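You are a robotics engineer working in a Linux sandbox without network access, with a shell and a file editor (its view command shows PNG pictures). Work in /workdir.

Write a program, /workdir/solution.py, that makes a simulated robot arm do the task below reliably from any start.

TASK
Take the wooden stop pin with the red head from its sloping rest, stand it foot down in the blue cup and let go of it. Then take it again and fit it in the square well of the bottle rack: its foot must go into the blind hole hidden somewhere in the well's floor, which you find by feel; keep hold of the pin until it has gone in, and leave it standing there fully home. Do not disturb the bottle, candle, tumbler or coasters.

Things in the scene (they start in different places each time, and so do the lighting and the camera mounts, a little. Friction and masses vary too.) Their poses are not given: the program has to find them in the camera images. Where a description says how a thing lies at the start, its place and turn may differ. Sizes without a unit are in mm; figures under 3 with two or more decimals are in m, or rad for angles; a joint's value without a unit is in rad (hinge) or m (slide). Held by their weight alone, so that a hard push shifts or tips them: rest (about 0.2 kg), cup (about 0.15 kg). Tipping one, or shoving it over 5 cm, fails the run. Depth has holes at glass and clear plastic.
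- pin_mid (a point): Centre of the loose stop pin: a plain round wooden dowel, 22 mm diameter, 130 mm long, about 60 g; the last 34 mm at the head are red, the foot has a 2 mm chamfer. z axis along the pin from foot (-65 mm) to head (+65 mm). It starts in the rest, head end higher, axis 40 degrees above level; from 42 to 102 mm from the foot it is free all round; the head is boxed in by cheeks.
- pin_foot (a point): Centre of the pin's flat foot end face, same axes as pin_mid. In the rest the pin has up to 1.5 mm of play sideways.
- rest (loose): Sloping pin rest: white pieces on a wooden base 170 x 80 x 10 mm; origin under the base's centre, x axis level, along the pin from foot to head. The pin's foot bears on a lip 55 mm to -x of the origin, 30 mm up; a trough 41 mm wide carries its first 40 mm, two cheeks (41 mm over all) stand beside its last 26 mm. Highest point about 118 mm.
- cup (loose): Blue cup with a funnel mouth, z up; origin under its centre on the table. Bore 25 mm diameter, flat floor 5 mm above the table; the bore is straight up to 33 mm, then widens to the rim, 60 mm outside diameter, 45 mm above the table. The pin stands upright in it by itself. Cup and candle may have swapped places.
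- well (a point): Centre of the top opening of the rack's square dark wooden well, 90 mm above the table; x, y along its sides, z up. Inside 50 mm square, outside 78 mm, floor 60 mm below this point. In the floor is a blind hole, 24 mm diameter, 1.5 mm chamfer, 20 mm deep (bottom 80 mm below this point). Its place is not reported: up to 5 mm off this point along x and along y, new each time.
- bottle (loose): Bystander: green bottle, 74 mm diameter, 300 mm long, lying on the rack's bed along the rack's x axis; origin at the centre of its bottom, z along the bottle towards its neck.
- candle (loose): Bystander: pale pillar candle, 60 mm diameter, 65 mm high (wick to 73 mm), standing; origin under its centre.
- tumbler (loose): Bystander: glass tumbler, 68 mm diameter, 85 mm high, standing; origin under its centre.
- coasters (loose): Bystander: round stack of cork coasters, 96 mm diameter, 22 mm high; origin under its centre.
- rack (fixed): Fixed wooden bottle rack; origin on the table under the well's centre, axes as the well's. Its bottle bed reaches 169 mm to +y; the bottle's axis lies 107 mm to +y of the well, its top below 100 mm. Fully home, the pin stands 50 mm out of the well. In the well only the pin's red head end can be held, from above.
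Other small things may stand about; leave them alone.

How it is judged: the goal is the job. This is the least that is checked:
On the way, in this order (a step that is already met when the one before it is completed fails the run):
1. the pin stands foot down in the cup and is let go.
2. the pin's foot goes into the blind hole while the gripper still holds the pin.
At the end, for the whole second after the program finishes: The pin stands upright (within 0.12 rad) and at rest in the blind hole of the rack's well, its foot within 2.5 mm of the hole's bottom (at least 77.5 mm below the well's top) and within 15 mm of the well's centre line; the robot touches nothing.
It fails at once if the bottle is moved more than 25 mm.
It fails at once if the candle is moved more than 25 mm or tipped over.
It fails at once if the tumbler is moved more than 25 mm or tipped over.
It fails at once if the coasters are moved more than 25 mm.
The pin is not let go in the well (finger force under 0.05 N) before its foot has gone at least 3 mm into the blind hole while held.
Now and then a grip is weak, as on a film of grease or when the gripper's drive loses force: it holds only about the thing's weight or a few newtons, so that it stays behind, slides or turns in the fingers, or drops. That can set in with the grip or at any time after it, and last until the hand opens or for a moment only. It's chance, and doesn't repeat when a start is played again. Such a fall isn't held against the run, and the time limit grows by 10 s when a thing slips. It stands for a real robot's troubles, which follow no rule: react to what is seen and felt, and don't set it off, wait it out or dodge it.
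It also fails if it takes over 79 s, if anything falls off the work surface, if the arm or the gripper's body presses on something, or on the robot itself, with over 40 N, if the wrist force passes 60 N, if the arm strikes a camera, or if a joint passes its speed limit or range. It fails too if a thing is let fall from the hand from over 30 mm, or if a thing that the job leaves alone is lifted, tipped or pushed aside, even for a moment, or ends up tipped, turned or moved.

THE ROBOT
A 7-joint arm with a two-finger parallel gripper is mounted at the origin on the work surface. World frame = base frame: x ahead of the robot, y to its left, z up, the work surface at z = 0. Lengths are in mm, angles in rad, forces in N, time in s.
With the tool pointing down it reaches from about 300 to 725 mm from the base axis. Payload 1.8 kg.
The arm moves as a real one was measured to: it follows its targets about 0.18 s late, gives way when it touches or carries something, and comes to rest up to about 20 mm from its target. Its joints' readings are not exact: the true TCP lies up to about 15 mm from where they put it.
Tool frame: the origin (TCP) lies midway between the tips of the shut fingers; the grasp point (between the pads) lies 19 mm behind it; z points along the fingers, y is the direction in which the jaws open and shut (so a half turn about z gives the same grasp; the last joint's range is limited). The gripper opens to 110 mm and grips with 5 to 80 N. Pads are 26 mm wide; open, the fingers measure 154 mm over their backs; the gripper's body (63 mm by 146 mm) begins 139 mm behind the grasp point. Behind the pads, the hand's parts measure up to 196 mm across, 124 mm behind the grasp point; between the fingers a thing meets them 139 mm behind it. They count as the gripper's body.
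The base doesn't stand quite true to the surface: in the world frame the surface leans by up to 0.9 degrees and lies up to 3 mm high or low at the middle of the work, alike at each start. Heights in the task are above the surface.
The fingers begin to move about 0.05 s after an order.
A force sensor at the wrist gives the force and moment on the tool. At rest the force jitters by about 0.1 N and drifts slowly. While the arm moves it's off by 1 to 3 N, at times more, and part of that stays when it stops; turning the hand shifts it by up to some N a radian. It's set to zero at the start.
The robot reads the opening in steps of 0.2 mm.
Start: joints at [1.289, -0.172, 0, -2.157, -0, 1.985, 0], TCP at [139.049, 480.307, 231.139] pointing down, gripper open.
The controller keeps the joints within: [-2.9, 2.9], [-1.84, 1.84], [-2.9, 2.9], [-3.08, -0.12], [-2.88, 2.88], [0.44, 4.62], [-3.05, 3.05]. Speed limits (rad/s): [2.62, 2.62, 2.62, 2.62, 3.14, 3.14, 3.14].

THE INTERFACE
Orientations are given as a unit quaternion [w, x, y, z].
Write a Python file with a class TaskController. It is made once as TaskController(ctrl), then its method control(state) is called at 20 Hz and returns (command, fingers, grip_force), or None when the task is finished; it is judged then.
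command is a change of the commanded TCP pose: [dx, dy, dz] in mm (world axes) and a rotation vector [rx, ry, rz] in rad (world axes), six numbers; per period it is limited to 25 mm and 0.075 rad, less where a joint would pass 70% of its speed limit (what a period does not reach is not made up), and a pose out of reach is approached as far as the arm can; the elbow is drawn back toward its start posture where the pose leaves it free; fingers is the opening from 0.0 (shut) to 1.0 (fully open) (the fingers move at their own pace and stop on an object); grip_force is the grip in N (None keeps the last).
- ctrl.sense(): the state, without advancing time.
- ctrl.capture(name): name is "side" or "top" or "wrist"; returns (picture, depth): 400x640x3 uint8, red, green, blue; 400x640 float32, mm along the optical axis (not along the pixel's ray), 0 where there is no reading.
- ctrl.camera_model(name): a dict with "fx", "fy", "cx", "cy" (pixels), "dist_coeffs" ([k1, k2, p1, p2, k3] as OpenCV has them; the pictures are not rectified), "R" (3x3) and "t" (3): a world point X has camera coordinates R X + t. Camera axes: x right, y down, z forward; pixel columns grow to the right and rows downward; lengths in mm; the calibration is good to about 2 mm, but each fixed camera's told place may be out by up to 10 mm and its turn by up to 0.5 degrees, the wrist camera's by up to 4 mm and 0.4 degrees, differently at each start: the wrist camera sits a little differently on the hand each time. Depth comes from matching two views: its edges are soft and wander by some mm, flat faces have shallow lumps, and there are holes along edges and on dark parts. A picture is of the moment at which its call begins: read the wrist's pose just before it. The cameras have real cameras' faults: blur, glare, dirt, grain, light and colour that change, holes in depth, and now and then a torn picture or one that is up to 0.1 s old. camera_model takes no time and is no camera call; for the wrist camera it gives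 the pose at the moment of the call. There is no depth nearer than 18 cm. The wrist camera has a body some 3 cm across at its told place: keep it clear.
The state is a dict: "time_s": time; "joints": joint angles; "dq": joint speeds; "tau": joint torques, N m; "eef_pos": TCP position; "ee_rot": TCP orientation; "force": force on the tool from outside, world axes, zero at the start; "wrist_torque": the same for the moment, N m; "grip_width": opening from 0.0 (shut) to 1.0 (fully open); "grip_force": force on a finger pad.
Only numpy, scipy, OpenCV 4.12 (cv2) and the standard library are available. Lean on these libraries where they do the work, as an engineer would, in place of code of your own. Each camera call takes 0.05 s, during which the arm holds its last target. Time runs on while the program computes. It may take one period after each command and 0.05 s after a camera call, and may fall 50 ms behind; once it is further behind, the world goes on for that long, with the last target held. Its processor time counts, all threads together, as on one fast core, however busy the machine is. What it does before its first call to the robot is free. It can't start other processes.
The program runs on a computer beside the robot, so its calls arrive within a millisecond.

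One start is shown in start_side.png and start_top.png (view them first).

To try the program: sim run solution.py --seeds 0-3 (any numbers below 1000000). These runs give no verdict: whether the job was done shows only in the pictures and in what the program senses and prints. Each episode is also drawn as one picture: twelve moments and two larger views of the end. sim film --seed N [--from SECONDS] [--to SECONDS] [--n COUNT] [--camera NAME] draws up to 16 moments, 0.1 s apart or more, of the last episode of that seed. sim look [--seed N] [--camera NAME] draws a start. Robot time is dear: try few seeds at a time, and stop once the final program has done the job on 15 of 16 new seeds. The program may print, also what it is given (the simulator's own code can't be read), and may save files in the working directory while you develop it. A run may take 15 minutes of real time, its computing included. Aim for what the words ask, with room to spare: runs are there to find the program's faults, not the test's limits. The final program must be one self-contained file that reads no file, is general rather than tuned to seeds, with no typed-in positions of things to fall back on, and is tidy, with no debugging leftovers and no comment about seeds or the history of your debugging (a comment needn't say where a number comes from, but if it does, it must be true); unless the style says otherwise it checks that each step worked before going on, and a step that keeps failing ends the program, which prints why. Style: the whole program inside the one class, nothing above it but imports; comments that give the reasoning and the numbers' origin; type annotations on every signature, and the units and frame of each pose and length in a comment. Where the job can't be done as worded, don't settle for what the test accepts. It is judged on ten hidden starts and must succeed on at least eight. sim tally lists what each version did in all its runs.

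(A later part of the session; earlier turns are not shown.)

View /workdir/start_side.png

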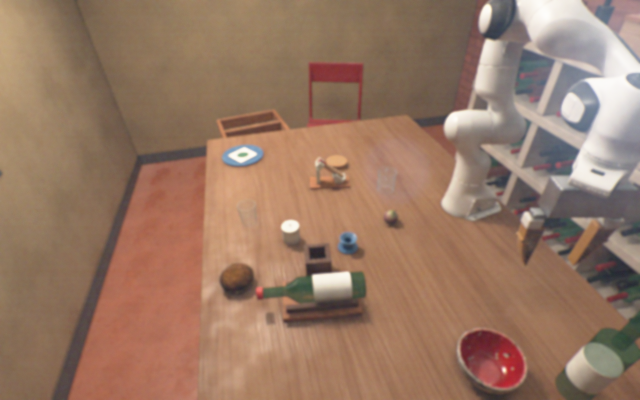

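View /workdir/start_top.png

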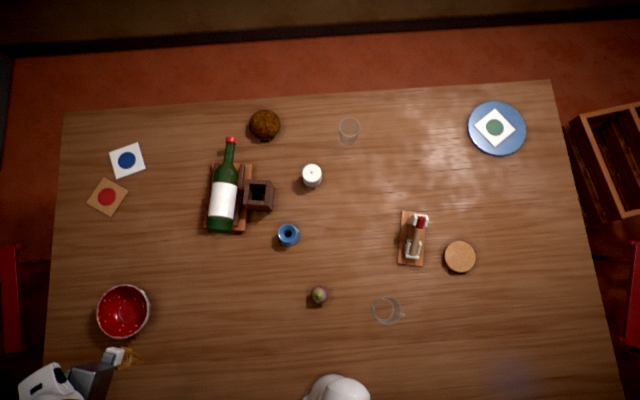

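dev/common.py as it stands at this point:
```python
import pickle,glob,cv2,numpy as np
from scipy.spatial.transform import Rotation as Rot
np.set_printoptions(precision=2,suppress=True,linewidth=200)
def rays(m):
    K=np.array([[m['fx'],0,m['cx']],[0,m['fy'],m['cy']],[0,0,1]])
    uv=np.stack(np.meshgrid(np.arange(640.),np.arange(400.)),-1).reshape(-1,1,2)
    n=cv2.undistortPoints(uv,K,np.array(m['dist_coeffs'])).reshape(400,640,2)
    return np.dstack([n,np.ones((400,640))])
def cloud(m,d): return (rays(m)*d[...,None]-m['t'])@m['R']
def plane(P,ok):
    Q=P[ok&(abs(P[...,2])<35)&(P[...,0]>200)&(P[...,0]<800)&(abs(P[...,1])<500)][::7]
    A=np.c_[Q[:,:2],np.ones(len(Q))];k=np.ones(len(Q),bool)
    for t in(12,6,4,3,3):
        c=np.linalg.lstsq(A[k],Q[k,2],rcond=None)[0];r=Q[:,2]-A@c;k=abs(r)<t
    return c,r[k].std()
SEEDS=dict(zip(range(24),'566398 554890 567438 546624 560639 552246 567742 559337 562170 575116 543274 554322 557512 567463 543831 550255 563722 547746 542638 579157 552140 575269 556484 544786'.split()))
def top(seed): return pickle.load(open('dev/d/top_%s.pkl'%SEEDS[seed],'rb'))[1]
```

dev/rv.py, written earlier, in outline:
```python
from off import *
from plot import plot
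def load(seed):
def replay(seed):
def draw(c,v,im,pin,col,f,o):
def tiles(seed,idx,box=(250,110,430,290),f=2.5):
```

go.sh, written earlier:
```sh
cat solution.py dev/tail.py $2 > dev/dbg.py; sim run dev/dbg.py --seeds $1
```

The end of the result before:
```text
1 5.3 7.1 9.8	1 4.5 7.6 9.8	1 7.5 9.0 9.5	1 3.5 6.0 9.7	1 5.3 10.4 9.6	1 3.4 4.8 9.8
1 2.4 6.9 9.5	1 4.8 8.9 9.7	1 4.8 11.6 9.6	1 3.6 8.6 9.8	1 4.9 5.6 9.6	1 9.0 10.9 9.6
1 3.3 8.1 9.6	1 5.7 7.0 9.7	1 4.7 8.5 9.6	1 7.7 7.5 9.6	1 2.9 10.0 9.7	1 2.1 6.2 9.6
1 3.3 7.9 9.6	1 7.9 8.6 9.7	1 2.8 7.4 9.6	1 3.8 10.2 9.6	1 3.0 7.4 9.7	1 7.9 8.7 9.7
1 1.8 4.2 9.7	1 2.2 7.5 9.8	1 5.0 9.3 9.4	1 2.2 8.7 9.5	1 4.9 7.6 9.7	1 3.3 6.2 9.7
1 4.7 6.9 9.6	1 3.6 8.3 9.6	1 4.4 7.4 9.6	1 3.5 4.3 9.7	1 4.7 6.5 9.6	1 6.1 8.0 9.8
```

```bash
cd /workdir; sh dev/go.sh 1,2,11,16,18,23 | grep -v drawn
```

```text
seed 1: ran (35.15 s)
  peaks (forces smoothed over 0.04 s; joint_speed as a share of its limit): {'wrist_N': 7.47, 'joint_speed': 0.68}
  printed:
      6.4 pin [ 602.84 -314.91  110.99] [ 0.78 -0.06  0.63] h 112.9 cup [ -68.15 -276.1 ] well [-132.89 -546.1 ]
     13.8 held [ 47.    -0.29 -54.29] [ 0.77 -0.   -0.64] dfoot [-1.    0.19  0.34] w 18.7 footh 134.3 yaw -1.11
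     18.4 sank 3.6 [ 0.83 -0.32] [0.86 0.34 3.09]
     18.4 held [ 47.22  -0.31 -54.4 ] [ 0.77 -0.   -0.64] dfoot [ 0.14 -0.18 -0.2 ] w 18.7 footh 3.8 yaw -1.10
     22.1 pin [572.56 -30.12 132.99] [0.01 0.01 1.  ] h 135.2 cup [1.3  0.43] well [ -63.44 -269.57]
     27.6 held [  0.48   0.08 -31.65] [ 0. -0. -1.] dfoot [-0.8   0.27  0.16] w 18.2 footh 136.9 yaw -0.95
     31.4 sank 10.3 [-0.17 -0.32] [-0.91 -0.51  5.26]
     31.4 held [  0.44   0.28 -31.61] [ 0.  0. -1.] dfoot [ 0.05 -0.35  0.04] w 18.2 footh 10.3 yaw -0.95
     31.7 sank 10.1 [-0.04 -0.2 ] [-1.42 -0.56  8.24]
     33.8 pin [635.79 238.6  136.91] [-0.   -0.01  1.  ] h 139.8 cup [ 64.98 269.94] well [1.33 0.81]
    Done: the pin stands fully home in the hole.
    weak (t, dur, N): []
    key 554890
seed 2: ran (34.6 s)
  peaks (forces smoothed over 0.04 s; joint_speed as a share of its limit): {'wrist_N': 6.91, 'joint_speed': 0.5}
  printed:
      6.2 pin [ 629.88 -263.17  110.06] [ 0.78 -0.04  0.63] h 112.9 cup [-149.7  -334.39] well [ -90.41 -455.05]
     13.2 held [ 47.04   0.27 -53.65] [ 0.76  0.   -0.65] dfoot [-0.52 -0.2   1.09] w 18.7 footh 135.0 yaw 1.16
     17.8 sank 2.9 [1.18 0.49] [-0.33 -0.04  3.09]
     17.8 held [ 47.23   0.11 -53.59] [ 0.76  0.   -0.65] dfoot [-0.17 -0.03 -0.38] w 18.7 footh 3.0 yaw 1.16
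     21.6 pin [680.72  74.31 131.08] [-0.01 -0.01  1.  ] h 134.8 cup [ 3.4  -0.69] well [  62.68 -121.35]
     26.5 held [  1.1    0.69 -31.59] [ 0.02  0.01 -1.  ] dfoot [-1.65 -1.19  0.03] w 18.2 footh 137.6 yaw 0.83
     30.8 sank 10.0 [1.59 0.69] [0.26 0.67 3.76]
     30.8 held [  1.1    0.34 -31.53] [ 0.01  0.01 -1.  ] dfoot [0.71 0.56 0.08] w 18.2 footh 9.9 yaw 0.83
     31.1 sank 9.7 [-0.05 -0.04] [-0.01  0.98  6.73]
     33.2 pin [622.92 197.69 136.21] [0. 0. 1.] h 139.8 cup [-57.56 123.62] well [2.91 0.71]
    Done: the pin stands fully home in the hole.
    weak (t, dur, N): []
    key 567438
seed 11: ran (37.5 s)
  peaks (forces smoothed over 0.04 s; joint_speed as a share of its limit): {'wrist_N': 6.75, 'joint_speed': 0.51}
  printed:
      6.0 pin [ 556.89 -311.56  109.61] [ 0.71 -0.31  0.63] h 112.9 cup [  42.23 -381.41] well [ -39.23 -552.1 ]
     12.9 held [ 47.22   0.33 -54.49] [ 0.77  0.   -0.64] dfoot [-0.86  0.25 -0.17] w 18.7 footh 136.8 yaw -0.79
     18.2 sank 4.0 [0.83 0.73] [0.37 0.44 1.97]
     18.2 held [ 47.2    0.35 -54.36] [ 0.77  0.   -0.64] dfoot [-0.24 -0.43 -0.13] w 18.7 footh 3.9 yaw -0.80
     22.0 pin [423.84 114.56 131.86] [0.02 0.02 1.  ] h 134.8 cup [-0.69  1.79] well [ -82.15 -168.9 ]
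     27.1 held [  0.15   0.22 -32.02] [ 0.01  0.   -1.  ] dfoot [-1.03 -0.06 -0.09] w 18.2 footh 136.0 yaw -0.80
     29.9 sank 30.1 [1.07 0.39] [0.38 0.3  3.9 ]
     29.9 held [ -0.09  -0.01 -31.98] [ 0.01 -0.   -1.  ] dfoot [0.19 0.11 0.04] w 18.2 footh 30.1 yaw -0.80
     32.2 spiral True [-0.9   5.06]
     33.7 sank 10.2 [0.2  0.85] [-0.2   0.48  5.05]
     33.7 held [  0.15  -0.1  -31.99] [ 0.01 -0.   -1.  ] dfoot [-0.27  0.01 -0.02] w 18.2 footh 10.2 yaw -0.80
     34.0 sank 10.1 [-0.41  0.58] [ 0.02 -0.45  6.62]
     36.1 pin [504.22 287.25 136.42] [0.01 0.   1.  ] h 140.0 cup [ 81.62 173.63] well [-0.6   6.55]
    Done: the pin stands fully home in the hole.
    weak (t, dur, N): []
    key 554322
seed 16: ran (34.6 s)
  peaks (forces smoothed over 0.04 s; joint_speed as a share of its limit): {'wrist_N': 6.64, 'joint_speed': 0.51}
  printed:
      5.7 pin [657.29 -73.82 110.71] [0.76 0.18 0.63] h 113.0 cup [117.98 -34.52] well [  34.76 -170.12]
     12.6 held [ 47.23  -0.03 -55.07] [ 0.76 -0.   -0.64] dfoot [-0.07  0.05 -0.42] w 18.7 footh 135.8 yaw 1.17
     16.9 sank 4.6 [0.86 0.61] [-0.76 -0.07  4.05]
     16.9 held [ 47.76  -0.02 -54.89] [ 0.77  0.   -0.64] dfoot [-0.16 -0.29 -0.64] w 18.7 footh 4.9 yaw 1.17
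     20.7 pin [443.36 -62.36 134.9 ] [-0.01  0.    1.  ] h 135.1 cup [ 3.49 -0.  ] well [ -79.74 -135.6 ]
     25.8 held [  1.48   0.25 -32.29] [ 0.01  0.01 -1.  ] dfoot [-1.37 -0.91 -0.39] w 17.9 footh 136.6 yaw 0.92
     28.4 sank 30.7 [0.91 0.3 ] [ 0.11 -0.18  3.51]
     28.4 held [  1.25   0.2  -32.39] [ 0.01  0.01 -1.  ] dfoot [ 0.53 -0.15 -0.1 ] w 17.9 footh 30.8 yaw 0.92
     29.4 spiral True [-0.08 -4.8 ]
     30.8 sank 10.8 [ 1.75 -0.23] [ 0.05 -0.04  5.37]
     30.8 held [  1.06   0.43 -32.4 ] [ 0.    0.01 -1.  ] dfoot [ 0.5   0.36 -0.  ] w 17.9 footh 10.8 yaw 0.92
     31.1 sank 10.8 [-0.13  0.29] [ 0.02 -0.28  7.3 ]
     33.2 pin [527.06  68.46 138.81] [-0.01  0.01  1.  ] h 140.0 cup [ 85.82 130.66] well [ 3.78 -5.54]
    Done: the pin stands fully home in the hole.
    weak (t, dur, N): []
    key 563722
seed 18: ran (36.65 s)
  peaks (forces smoothed over 0.04 s; joint_speed as a share of its limit): {'wrist_N': 7.06, 'joint_speed': 0.45}
  printed:
      5.2 pin [ 531.23 -150.08  112.69] [0.75 0.18 0.63] h 113.2 cup [  -0.55 -107.74] well [ -14.33 -294.64]
     12.8 held [ 46.57  -0.06 -54.56] [ 0.76  0.   -0.65] dfoot [-0.62 -0.33  0.43] w 18.7 footh 132.7 yaw 0.89
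     18.1 sank 3.7 [ 1.55 -0.04] [1.01 0.05 3.56]
     18.1 held [ 46.14   0.02 -54.01] [ 0.77 -0.   -0.64] dfoot [-0.83  0.43  0.08] w 18.7 footh 3.0 yaw 0.89
     21.9 pin [437.53 -67.41 135.37] [ 0.01 -0.    1.  ] h 135.0 cup [ 2.19 -0.62] well [ -11.59 -187.52]
     27.1 held [  0.83  -0.14 -32.42] [-0. -0. -1.] dfoot [-1.01  0.09 -0.53] w 17.9 footh 137.6 yaw 0.52
     29.9 sank 30.3 [0.79 0.6 ] [-0.07 -0.2   3.78]
     29.9 held [  0.9    0.17 -32.32] [-0.  0. -1.] dfoot [-0.   -0.22  0.1 ] w 17.9 footh 30.2 yaw 0.53
     31.4 spiral True [2.73 0.48]
     32.9 sank 10.4 [ 1.41 -0.26] [ 0.85 -0.33  3.75]
     32.9 held [  0.77  -0.13 -32.52] [-0. -0. -1.] dfoot [ 0.4   0.34 -0.2 ] w 17.9 footh 10.6 yaw 0.53
     33.2 sank 10.5 [-0.13 -0.34] [0.78 0.34 6.74]
     35.3 pin [453.56 121.02 139.95] [ 0.01 -0.    1.  ] h 140.2 cup [ 16.14 189.02] well [4.8  0.65]
    Done: the pin stands fully home in the hole.
    weak (t, dur, N): []
    key 542638
seed 23: ran (39.05 s)
  peaks (forces smoothed over 0.04 s; joint_speed as a share of its limit): {'wrist_N': 6.52, 'joint_speed': 0.64}
  printed:
      6.5 pin [ 514.71 -320.19  113.9 ] [ 0.72 -0.29  0.63] h 113.0 cup [-277.49 -271.75] well [ -57.27 -589.67]
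     14.3 held [ 47.19   0.15 -54.33] [ 0.77  0.   -0.64] dfoot [-1.33 -0.28  0.15] w 17.9 footh 136.1 yaw -1.07
     18.6 sank -0.2 [-0.27 -0.65] [-0.5  -0.13  2.5 ]
     18.6 held [ 49.51   0.15 -55.67] [ 0.77  0.   -0.64] dfoot [ 1.74  0.15 -2.04] w 17.9 footh 2.4 yaw -1.07
     22.4 pin [700.28 -12.28 134.71] [0.02 0.02 1.  ] h 135.1 cup [-0.01 -3.67] well [ 220.22 -321.59]
     29.2 held [  1.15  -0.13 -32.23] [ 0.01  0.   -1.  ] dfoot [-0.77 -0.73 -0.25] w 15.9 footh 137.3 yaw -1.00
     31.8 sank 30.5 [ 0.93 -0.06] [-0.01 -0.08  4.03]
     31.8 held [  1.22   0.04 -32.25] [ 0.01 -0.   -1.  ] dfoot [ 0.2   0.94 -0.01] w 15.9 footh 30.5 yaw -1.00
     33.8 spiral True [1.18 3.72]
     35.2 sank 10.5 [1.47 0.63] [ 0.11 -0.34  6.33]
     35.2 held [  1.2    0.03 -32.43] [ 0.01 -0.   -1.  ] dfoot [-0.03  0.39 -0.19] w 15.9 footh 10.7 yaw -1.00
     35.6 sank 10.6 [ 0.   -0.27] [-0.19  0.05  7.23]
     37.7 pin [482.79 312.31 140.55] [0.03 0.02 1.  ] h 139.9 cup [-219.34  322.33] well [1.06 2.83]
    Done: the pin stands fully home in the hole.
    weak (t, dur, N): [[10.4, 8.0, 29.0]]
    key 544786
6 run
```

```bash
cd /workdir; cat > dev/inj.py <<'E'


_B2 = TaskController
class TaskController(_B2):
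    PLAN = __PLAN__
    grips = 0; was = False; t_grip = 0; left = 0; fired = False
    def control(s, st):
        c = super().control(st)
        if c is None: return c
        if s.held is not None and not s.was: s.grips += 1; s.t_grip = s.t
        s.was = s.held is not None
        n, delay, ticks, w = s.PLAN['%.0f' % (abs(s.ctrl.shots[0][2]['t'][1]) * 1000)]
        if not s.fired and s.grips == n and s.t - s.t_grip > delay:
            s.fired = True; s.left = ticks; s.say('INJECT', s.pose.pos)
        if s.left > 0: s.left -= 1; return c[0], w / 110, c[2]
        return c
E
cat > dev/inj.sh <<'E'
# usage: inj.sh "{seed:(grip,delay,ticks,width)}"
python3 - "$1" <<'P'
import sys;sys.path.insert(0,'dev')
from common import SEEDS
p=eval(sys.argv[1]);open('dev/inj_t.py','w').write(open('dev/inj.py').read().replace('__PLAN__',repr({SEEDS[k]:v for k,v in p.items()})));open('dev/seeds','w').write(','.join(map(str,p)))
P
sh dev/go.sh $(cat dev/seeds) dev/inj_t.py
E
sh dev/inj.sh "{4:(1,0.6,6,26),5:(1,2.4,6,26),6:(2,2.0,6,26),7:(2,4.0,6,26)}"
```

```text
seed 4: ran (43.5 s)
  peaks (forces smoothed over 0.04 s; joint_speed as a share of its limit): {'wrist_N': 6.56, 'joint_speed': 0.52}
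  printed:
      6.5 pin [ 619.82 -278.76  106.94] [0.78 0.01 0.63] h 113.0 cup [  37.87 -165.76] well [-138.67 -391.74]
     10.4 INJECT [ 570.99 -278.44   97.95]
    Trying again: the pin slipped out of the fingers.
     10.9 back off
     12.7 pin [ 620.39 -280.88  106.96] [0.78 0.   0.63] h 113.0 cup [  38.45 -166.76] well [-138.09 -392.74]
     21.3 held [ 47.46  -0.17 -54.61] [ 0.76 -0.   -0.65] dfoot [-0.05  0.31  0.01] w 18.4 footh 137.4 yaw 0.81
     26.3 sank 5.3 [1.23 0.21] [-1.24  0.44  4.93]
     26.3 held [ 47.44  -0.12 -54.5 ] [ 0.76 -0.   -0.65] dfoot [ 0.15 -0.38  0.3 ] w 18.4 footh 5.3 yaw 0.81
     30.1 pin [ 480.81 -117.75  129.81] [-0.    0.01  1.  ] h 135.0 cup [-0.42 -4.12] well [-176.5  -230.84]
     35.6 held [  0.01   0.17 -32.01] [ 0.01  0.01 -1.  ] dfoot [-0.52 -1.37 -0.1 ] w 18.2 footh 136.3 yaw 0.95
     39.7 sank 10.5 [ 1.02 -1.55] [ 0.78 -0.96  3.57]
     39.7 held [ -0.07   0.04 -31.98] [ 0.    0.01 -1.  ] dfoot [0.49 0.71 0.04] w 18.2 footh 10.4 yaw 0.95
     40.0 sank 10.3 [ 0.04 -0.51] [-0.48  0.2   7.32]
     42.1 pin [661.02 109.87 133.07] [0.01 0.   1.  ] h 139.9 cup [180.01 228.  ] well [ 1.5  -1.87]
    Done: the pin stands fully home in the hole.
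    weak (t, dur, N): [[10.6, 0.3, 0.0]]
    key 560639
seed 5: ran (30.9 s)
  peaks (forces smoothed over 0.04 s; joint_speed as a share of its limit): {'wrist_N': 7.26, 'joint_speed': 0.55}
  printed:
      5.5 pin [ 560.4  -148.2   109.23] [0.76 0.17 0.63] h 112.8 cup [-103.17 -175.52] well [ -33.08 -423.84]
     11.1 INJECT [ 531.36 -117.82  173.95]
    Trying again: the pin slipped out of the fingers.
     11.6 back off
     16.0 pin [625.48 -40.62   6.22] [ 1.   -0.04 -0.01] h 10.5 cup [-69.36 -39.89] well [   0.72 -288.21]
    Trying again: the hand did not reach its place.
     18.6 back off
    Trying again: the hand did not reach its place.
     22.4 back off
    While backing off: the hand did not reach its place.
    Trying again: the hand did not reach its place.
     26.0 back off
    While backing off: the hand did not reach its place.
    Giving up: the hand did not reach its place, four times over.
    weak (t, dur, N): [[11.2, 0.3, 0.0]]
    key 552246
seed 6: ran (75.4 s)
  peaks (forces smoothed over 0.04 s; joint_speed as a share of its limit): {'wrist_N': 5.35, 'joint_speed': 0.68}
  printed:
      5.8 pin [ 660.55 -223.02  111.93] [0.75 0.22 0.63] h 113.0 cup [ -10.01 -163.93] well [  44.39 -380.56]
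     12.3 held [ 48.03   0.14 -54.62] [ 0.76  0.01 -0.65] dfoot [-0.8  -0.51 -0.22] w 18.7 footh 134.6 yaw 0.89
     16.9 sank 3.2 [1.55 0.  ] [0.45 0.25 3.35]
     16.9 held [ 48.01  -0.13 -54.52] [ 0.77 -0.01 -0.64] dfoot [-0.35  1.22 -0.29] w 18.7 footh 3.1 yaw 0.89
     20.6 pin [577.15 -87.01 134.68] [-0.    0.01  1.  ] h 135.3 cup [ 3.88 -0.4 ] well [  58.28 -217.04]
     25.9 INJECT [560.58 -11.98 238.8 ]
    Trying again: the pin slipped out of the fingers.
     26.3 back off
     31.2 pin [364.92 -60.38  11.57] [-0.95  0.31  0.01] h 10.7 cup [-86.73 -12.62] well [ -30.39 -229.34]
     45.5 held [ 58.75  -0.11 -25.36] [ 0.94  0.   -0.33] dfoot [-1.89 -0.33 -1.49] w 17.9 footh 135.5 yaw 0.90
     50.7 sank 4.4 [0.33 4.71] [-0.59  0.14  4.2 ]
     50.7 held [ 59.02  -0.16 -25.3 ] [ 0.94 -0.   -0.33] dfoot [ 0.24  0.18 -0.01] w 17.9 footh 4.6 yaw 0.90
     55.0 pin [578.02 -82.33 134.21] [0.   0.01 1.  ] h 135.3 cup [2.75 3.97] well [  58.7  -212.26]
     61.7 held [ -2.92  -0.23 -33.03] [ 0.   -0.01 -1.  ] dfoot [ 0.69  0.94 -0.75] w 17.9 footh 140.3 yaw 0.77
     65.5 sank 30.7 [-0.25  2.71] [ 0.1  -0.04  4.36]
     65.5 held [ -3.02  -0.49 -33.19] [ 0.   -0.01 -1.  ] dfoot [-0.08 -0.2  -0.16] w 17.9 footh 30.9 yaw 0.77
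     68.5 held [ -3.13  -0.3  -33.21] [-0.   -0.01 -1.  ] dfoot [ 0.38  0.07 -0.01] w 17.9 footh 31.0 yaw 0.77
     70.2 spiral True [5.04 2.2 ]
     71.5 sank 11.1 [ 0.57 -1.18] [ 0.48 -0.64  4.01]
     71.5 held [ -3.11  -0.61 -33.15] [ 0.   -0.02 -1.  ] dfoot [-0.52  0.73  0.04] w 17.9 footh 11.1 yaw 0.77
     71.9 sank 11.0 [-0.11 -0.04] [ 0.43 -0.77  5.73]
     74.0 pin [525.36 129.4  139.41] [ 0. -0.  1.] h 140.2 cup [-51.43 212.36] well [5.69 0.52]
    Done: the pin stands fully home in the hole.
    weak (t, dur, N): [[26.0, 0.3, 0.0]]
    key 567742
seed 7: ran (51.15 s)
  peaks (forces smoothed over 0.04 s; joint_speed as a share of its limit): {'wrist_N': 7.41, 'joint_speed': 0.6}
  printed:
      6.3 pin [ 495.06 -277.95  111.92] [ 0.7  -0.34  0.63] h 112.7 cup [-181.82 -149.87] well [-247.52 -447.82]
     14.3 held [ 48.34  -0.12 -55.2 ] [ 0.76 -0.   -0.65] dfoot [-0.16  0.35  0.26] w 18.7 footh 135.4 yaw -1.20
     19.1 sank 3.3 [ 1.51 -0.45] [-0.34 -0.65  2.03]
     19.1 held [ 48.53  -0.09 -55.42] [ 0.76 -0.   -0.65] dfoot [ 0.41 -0.34  0.04] w 18.7 footh 3.6 yaw -1.18
     22.9 pin [589.61 -82.84 133.7 ] [0.02 0.   1.  ] h 134.8 cup [ 0.74 -0.06] well [ -64.95 -298.01]
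     28.4 held [  1.04   0.26 -31.38] [ 0.    0.01 -1.  ] dfoot [-0.44 -0.83  0.25] w 17.9 footh 136.9 yaw -0.99
     29.2 INJECT [654.09 214.48 204.97]
    Trying again: the pin slipped out of the fingers.
     29.6 back off
     32.8 pin [644.98 210.41 137.7 ] [ 0.17 -0.06  0.98] h 139.9 cup [ 34.61 300.85] well [-29.55   3.23]
     39.1 held [ -2.47   0.58 -31.12] [-0.22  0.04 -0.98] dfoot [24.75 -4.55 -3.21] w 18.2 footh 140.7 yaw -0.47
     40.5 held [ -2.28   0.39 -31.13] [-0.22  0.04 -0.98] dfoot [0.06 0.03 0.03] w 18.2 footh 138.7 yaw -0.73
     43.2 sank 30.2 [0.25 1.25] [0.69 0.17 4.16]
     43.2 held [ -2.52   0.29 -31.31] [-0.22  0.03 -0.98] dfoot [ 0.3   0.87 -0.26] w 18.2 footh 30.4 yaw -0.72
     45.5 spiral True [-0.77  5.02]
     47.0 sank 10.5 [1.57 0.53] [0.43 0.19 4.53]
     47.0 held [ -2.36   0.15 -31.41] [-0.22  0.02 -0.98] dfoot [-0.49  0.69  0.07] w 18.2 footh 10.6 yaw -0.73
     47.3 sank 10.4 [0.1  0.01] [-0.13 -0.15  8.28]
     49.8 pin [653.59 220.25 137.58] [0.01 0.   1.  ] h 139.7 cup [ 64.04 303.13] well [-0.11  5.51]
    Done: the pin stands fully home in the hole.
    weak (t, dur, N): [[29.3, 0.3, 0.0]]
    key 559337
seed 4 drawn, picture: /workdir/pics/film_45_4.png
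seed 5 drawn, picture: /workdir/pics/film_45_5.png
seed 6 drawn, picture: /workdir/pics/film_45_6.png
seed 7 drawn, picture: /workdir/pics/film_45_7.png
4 run
```

```bash
cd /workdir; python3 - <<'E'
import sys;sys.path.insert(0,'dev')
from rv import *
P=[]
for s,a,b in ((5,10,30),(6,25,60)):
    log,sh,ex=load(s);log=[l for l in log if a<l[0]['time_s']<b];t=[l[0]['time_s'] for l in log];g=lambda k:np.array([l[0][k] for l in log])
    P+=[('q',t,g('joints')),('pos',t,[l[1] for l in log]),('err',t,np.clip([l[1]-l[2] for l in log],-20,20)),('F',t,g('force'))]
    for l in log[::20]: print(l[0]['time_s'],l[0]['joints'],l[1],l[2])
plot(P,H=190)
E
sim film --seed 6 --from 26 --to 52 --n 12 --camera top
```

View /workdir/m.png

View /workdir/pics/film_45_5.png

```text
10.05 [-0.21  0.   -0.09 -2.11 -0.03  2.12 -0.51] [ 512.78 -157.79  168.22] [ 513.5  -158.7   168.62]
11.05 [-0.23 -0.16  0.02 -2.36 -0.06  2.41  0.11] [ 530.93 -120.41  173.53] [ 527.02 -117.69  175.17]
12.05 [-0.33 -0.25  0.3  -2.49 -0.43  2.54  1.06] [538.83 -81.64 181.65] [536.89 -86.45 180.55]
13.05 [-0.27 -0.26  0.22 -2.5  -0.39  2.55  0.98] [536.36 -82.41 181.16] [532.19 -85.66 182.22]
14.05 [-0.13 -0.27 -0.23 -2.4  -0.05  2.25 -0.31] [ 458.02 -166.19  180.42] [ 457.95 -169.92  178.96]
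15.1 [-0.2  -0.19 -0.2  -2.3  -0.08  2.12 -0.58] [ 438.8  -189.16  178.39] [ 440.12 -185.    177.92]
16.15 [-0.13 -0.14 -0.03 -2.26 -0.03  2.12 -0.36] [487.24 -74.14 176.76] [486.09 -72.73 177.02]
17.15 [-0.11  0.67 -0.01 -1.34  0.    1.45  0.08] [526.34 -46.15 100.41] [603.54 -51.35 139.36]
18.15 [-0.12  0.99 -0.01 -0.67  0.04  1.17  0.16] [608.11 -49.64 136.32] [620.95 -48.18 133.78]
19.15 [-0.13  0.96  0.01 -0.7   0.04  1.18  0.17] [607.05 -46.43 146.13] [608.46 -47.22 149.56]
20.15 [-0.1   0.75 -0.01 -0.91  0.05  1.35  0.18] [635.75 -44.24 193.69] [567.38 -42.53 176.28]
21.15 [-0.07  0.02 -0.01 -2.05  0.    1.98  0.19] [517.89 -31.5  179.77] [484.32 -33.12 177.06]
22.15 [-0.07 -0.1  -0.01 -2.2  -0.01  2.08  0.21] [493.61 -30.87 174.12] [478.38 -32.44 177.11]
23.15 [-0.07 -0.04 -0.01 -2.14 -0.    2.04  0.21] [506.87 -28.38 174.59] [493.41 -31.42 176.96]
24.15 [-0.07 -0.04 -0.01 -2.14 -0.01  2.05  0.21] [509.04 -29.75 175.83] [493.41 -31.42 176.96]
25.15 [-0.07 -0.11 -0.01 -2.21 -0.01  2.08  0.22] [495.51 -28.89 178.41] [478.46 -31.1  177.1 ]
26.15 [-0.07 -0.12 -0.   -2.23 -0.02  2.1   0.23] [494.26 -30.55 176.42] [494.57 -30.62 176.53]
27.15 [-0.07 -0.06 -0.   -2.16 -0.01  2.07  0.23] [507.57 -28.47 175.65] [494.23 -30.52 176.95]
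28.15 [-0.07 -0.04 -0.   -2.14 -0.    2.07  0.23] [515.42 -27.85 176.88] [503.62 -28.84 176.13]
29.15 [-0.07 -0.11 -0.   -2.22 -0.01  2.1   0.25] [495.34 -28.65 175.7 ] [478.55 -30.04 177.1 ]
25.05 [-0.19  0.07  0.04 -1.85 -0.04  1.94 -1.03] [576.63 -86.68 236.56] [576.99 -86.39 237.25]
26.05 [-0.04 -0.03  0.12 -1.96 -0.02  1.94 -0.74] [544.9   48.78 238.67] [541.93  50.85 236.47]
27.05 [ 0.07 -0.05  0.14 -1.99 -0.01  1.94 -0.57] [523.86 121.31 237.85] [521.58 127.83 235.63]
28.05 [ 0.05 -0.16  0.01 -2.27 -0.02  2.11 -0.73] [483.08  31.62 179.63] [481.97  35.48 179.67]
29.1 [ 0.01 -0.29  0.02 -2.24 -0.02  1.95 -0.35] [459.02  15.19 243.28] [457.91  15.11 248.58]
30.15 [-0.04 -0.37  0.03 -2.17 -0.02  1.8  -0.01] [438.04  -2.44 297.37] [435.08  -5.11 293.74]
31.15 [-0.16 -0.58 -0.1  -2.64 -0.09  2.07 -0.21] [345.48 -96.45 181.31] [347.12 -96.44 181.94]
32.2 [-0.15 -0.52 -0.09 -2.6  -0.1   2.06 -0.53] [352.94 -93.42 177.37] [354.77 -93.34 176.13]
33.2 [ 0.01 -0.46 -0.09 -2.63 -0.31  2.18 -1.5 ] [381.88 -84.92 156.1 ] [381.01 -82.64 156.55]
34.2 [ 0.11 -0.65 -0.29 -2.89 -0.5   2.53 -2.47] [402.51 -77.17 140.3 ] [402.94 -73.69 140.17]
35.2 [ 0.09 -0.56 -0.36 -2.98 -0.61  2.76 -2.57] [404.39 -74.35  98.23] [404.73 -72.75  85.2 ]
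36.2 [ 0.01 -0.31 -0.33 -2.96 -0.73  2.99 -2.47] [412.02 -76.94  47.67] [415.44 -76.44  39.35]
37.2 [-0.17 -0.07 -0.19 -2.87 -0.96  3.15 -2.26] [426.42 -79.76   6.83] [426.33 -80.12   6.29]
38.2 [-0.03 -0.21 -0.26 -2.9  -0.66  3.01 -2.5 ] [429.67 -82.6   37.45] [426.88 -80.06  48.19]
39.2 [ 0.11 -0.57 -0.32 -2.86 -0.46  2.62 -2.67] [428.36 -79.3  139.39] [428.1  -79.9  138.94]
40.2 [-0.04 -0.43  0.01 -2.63 -0.31  2.35 -2.  ] [437.83 -65.15 166.16] [442.54 -63.95 166.85]
41.2 [-0.15 -0.19  0.12 -2.19 -0.09  1.95 -0.83] [470.49 -34.59 218.51] [470.39 -33.18 220.67]
42.2 [-0.16 -0.21  0.12 -2.13 -0.01  1.93 -0.07] [486.94 -17.94 251.2 ] [486.49 -15.39 251.78]
43.25 [-0.13 -0.28  0.07 -2.24  0.02  2.09 -0.16] [502.79 -23.36 247.21] [496.71 -22.61 246.72]
44.25 [ 0.35 -0.46 -0.67 -2.64  0.7   2.69 -1.48] [542.86 -57.61 218.24] [546.43 -59.65 219.56]
45.25 [ 1.21 -0.4  -1.8  -2.33  0.99  2.23 -2.23] [575.7  -82.17 203.93] [579.05 -83.96 201.74]
46.3 [ 1.24 -0.69 -1.83 -2.32  0.78  2.37 -2.19] [577.11 -84.91 176.29] [579.38 -83.93 167.28]
47.3 [ 1.31 -0.92 -1.94 -2.31  0.62  2.51 -2.22] [578.07 -78.64 111.65] [579.33 -83.47 111.86]
48.3 [ 1.29 -0.98 -1.93 -2.31  0.55  2.54 -2.17] [582.46 -83.77 110.37] [582.46 -83.77 110.37]
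49.3 [ 1.29 -1.04 -1.95 -2.31  0.48  2.57 -2.15] [577.3  -80.27  94.01] [579.09 -83.51  91.75]
50.3 [ 1.31 -1.1  -1.99 -2.29  0.42  2.58 -2.15] [577.33 -79.52  71.4 ] [578.82 -83.55  69.75]
51.35 [ 1.32 -1.11 -1.99 -2.3   0.42  2.61 -2.15] [579.87 -76.31  69.64] [578.94 -79.15  69.24]
52.35 [ 1.16 -0.98 -1.74 -2.35  0.44  2.53 -1.97] [583.31 -79.04 182.04] [580.27 -78.94 178.46]
53.35 [ 1.13 -0.66 -1.57 -2.35  0.4   2.51 -1.73] [581.31 -73.7  192.59] [577.15 -82.77 178.73]
54.35 [ 0.95  0.1  -1.16 -2.03  0.19  2.11 -1.23] [567.42 -75.81 185.04] [570.66 -90.75 178.82]
55.4 [ 0.64  0.15 -0.82 -1.95  0.09  2.06 -1.12] [570.33 -84.18 177.89] [572.29 -88.9  171.21]
56.4 [ 0.4   0.17 -0.55 -1.99  0.07  2.15 -1.12] [579.4  -78.15 145.48] [578.03 -82.3  138.9 ]
57.4 [ 0.23  0.22 -0.38 -2.03  0.07  2.25 -1.12] [579.8  -78.21 102.66] [577.96 -82.5  102.21]
58.4 [ 0.12  0.21 -0.27 -2.03  0.03  2.25 -1.1 ] [578.74 -78.54 102.03] [577.96 -82.5  102.21]
59.4 [ 0.05  0.13 -0.2  -1.97 -0.01  2.11 -1.07] [578.02 -79.59 164.97] [578.09 -82.14 169.46]
picture: /workdir/pics/part_0_6.png
```

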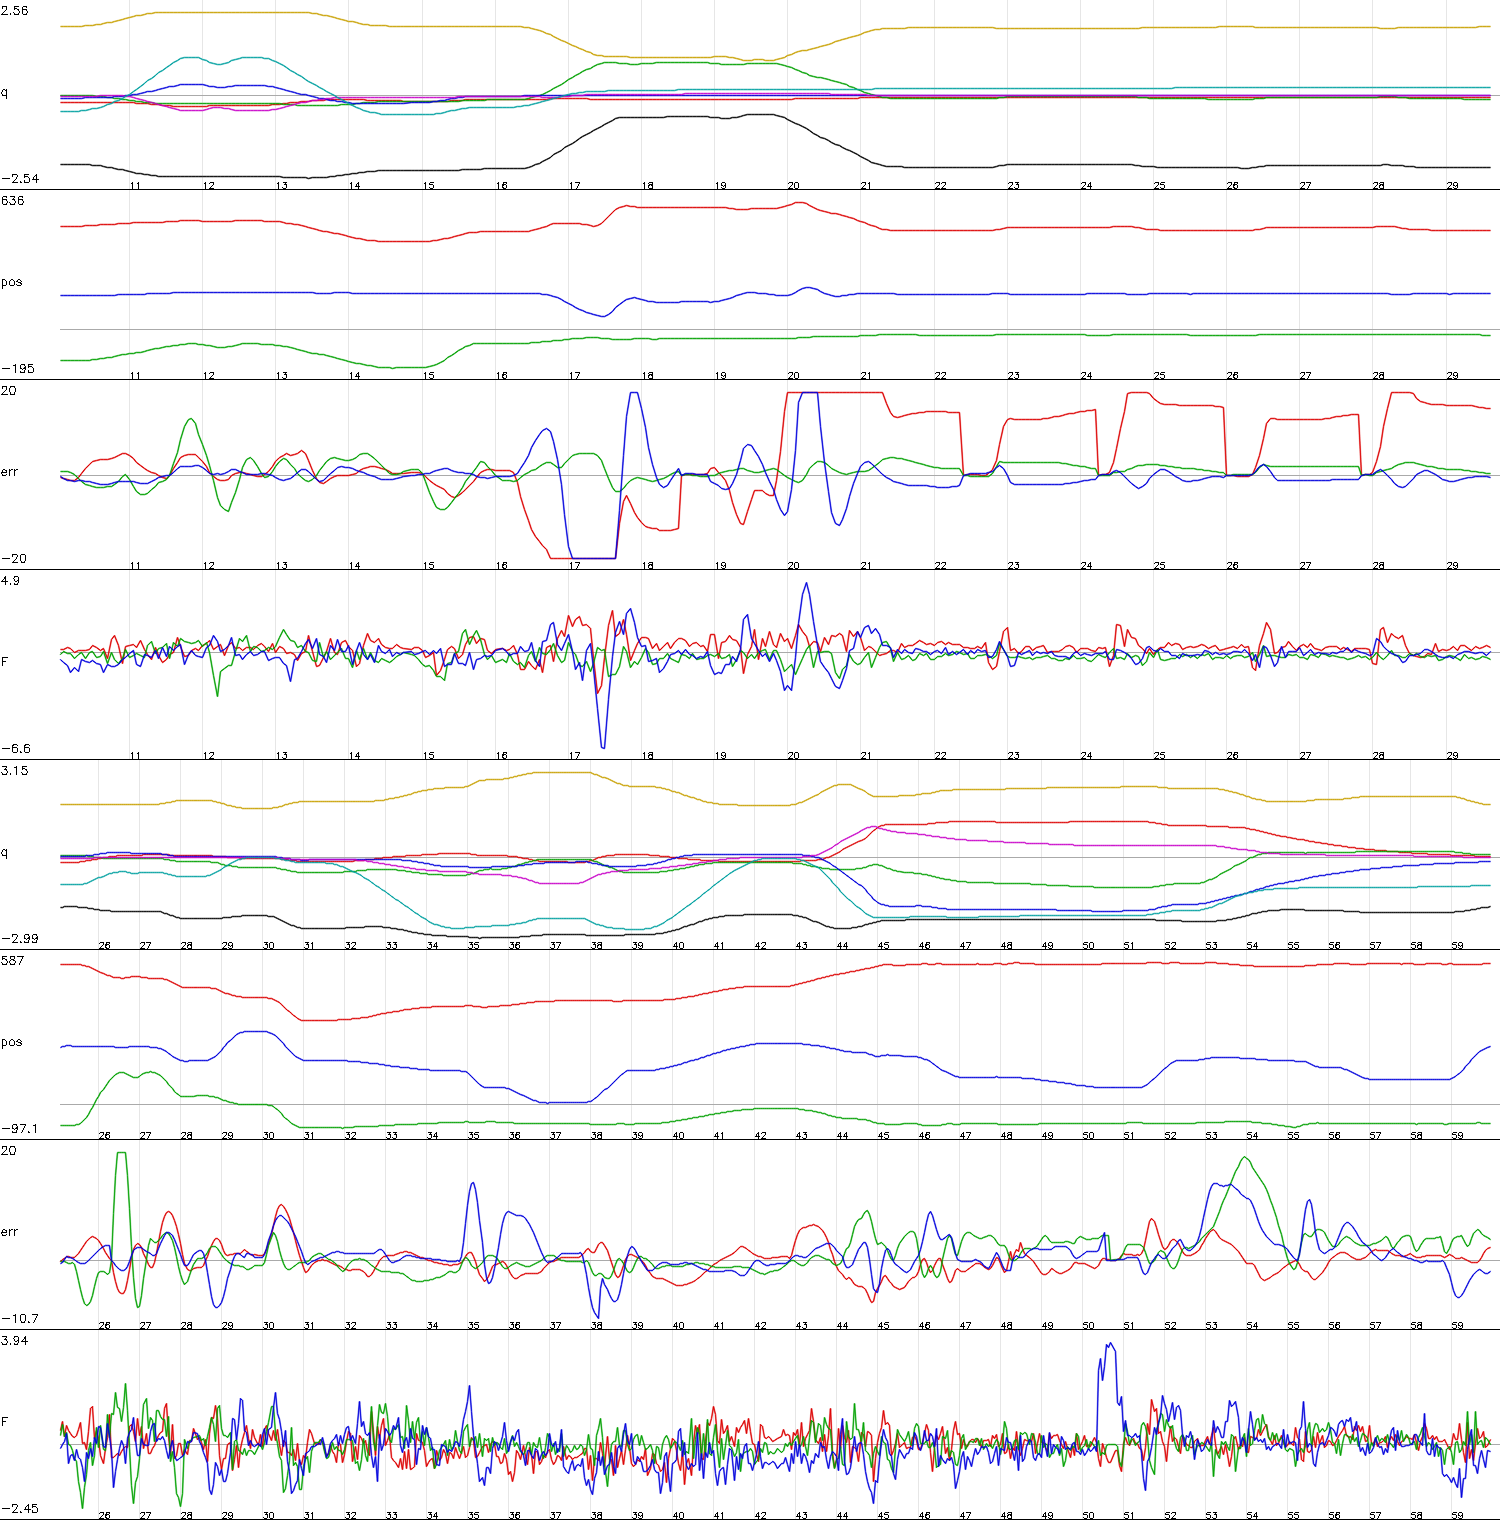

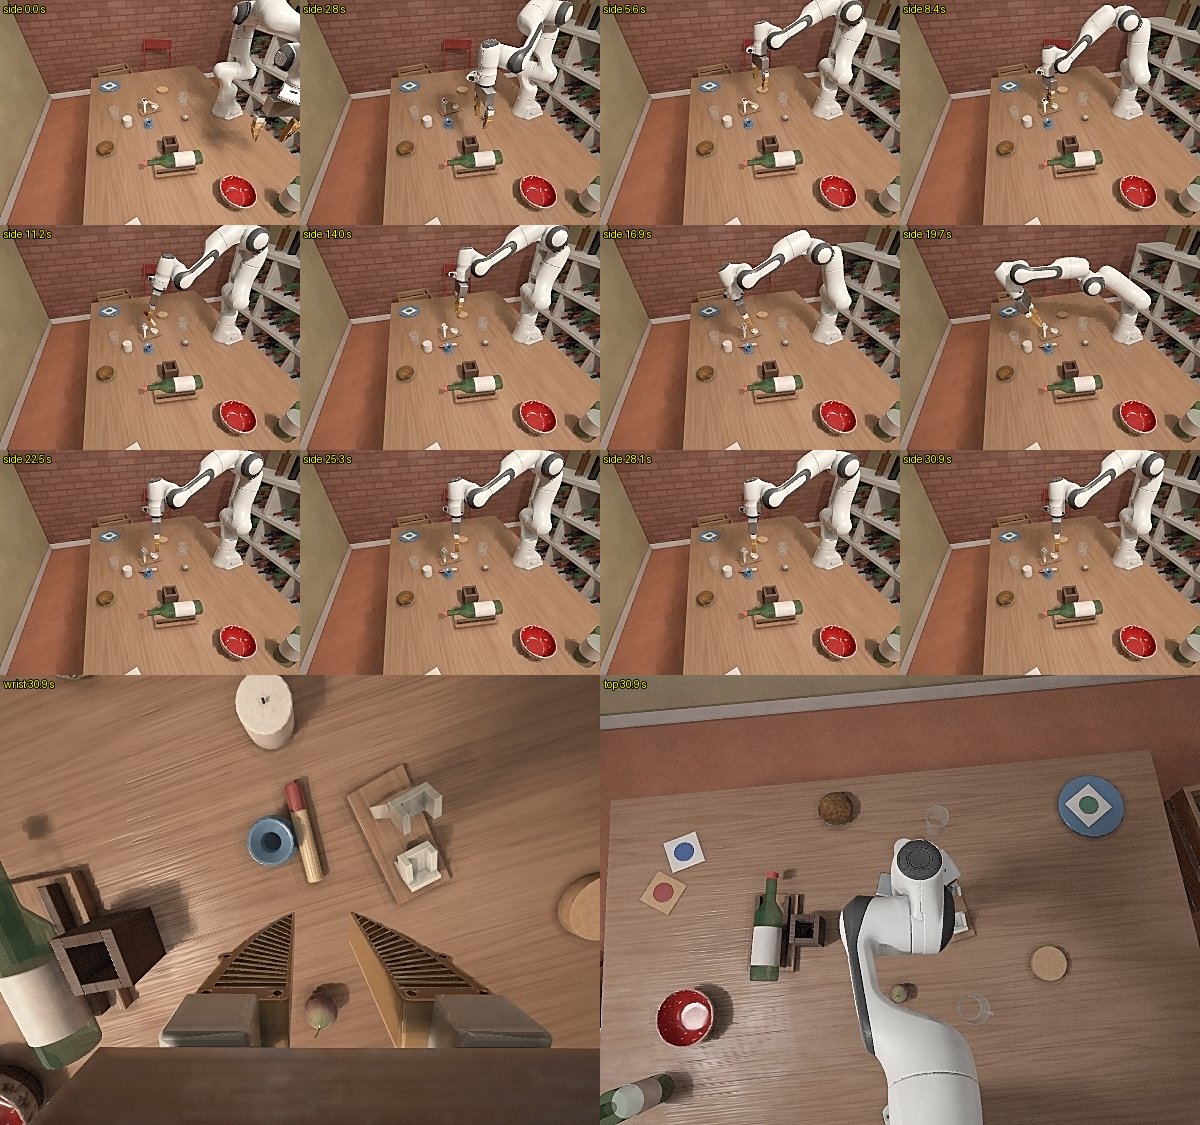

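```bash
cd /workdir; python3 -c "
import sys;sys.path.insert(0,'dev')
from rv import *
print([(i,round(x[1]['time_s'],1)) for i,x in enumerate(load(7)[1])]);tiles(7,[9,10,11],(250,90,410,250),2.8)
log,sh,ex,c=replay(7);v=view(c,sh[9]);p=c._detect_pin(v);v=view(c,sh[10]);print(c._fit_pin(v,p,False))"
```

View /workdir/m1.png

```text
[(0, 0.0), (1, 0.1), (2, 2.9), (3, 4.8), (4, 6.3), (5, 14.3), (6, 19.1), (7, 22.9), (8, 28.4), (9, 31.6), (10, 32.8), (11, 39.1), (12, 40.5), (13, 43.2), (14, 47.0), (15, 49.8)]
9 31.6 (Pin(head=array([646.56, 211.64, 137.78]), axis=array([0.32, 0.16, 0.93])), Pin(head=array([ 78.04, -11.08,  40.7 ]), axis=array([ 0.04, -0.34, -0.94]))) 0
10 32.75 (Pin(head=array([644.98, 210.41, 137.7 ]), axis=array([ 0.17, -0.06,  0.98])), Pin(head=array([ 18.13, -18.8 ,  40.96]), axis=array([ 0.14, -0.1 , -0.98]))) 0
11 39.15 (Pin(head=array([652.07, 215.46, 264.81]), axis=array([-0.2 ,  0.06,  0.98])), Pin(head=array([ -2.47,   0.58, -31.12]), axis=array([-0.22,  0.04, -0.98]))) 0
None
```

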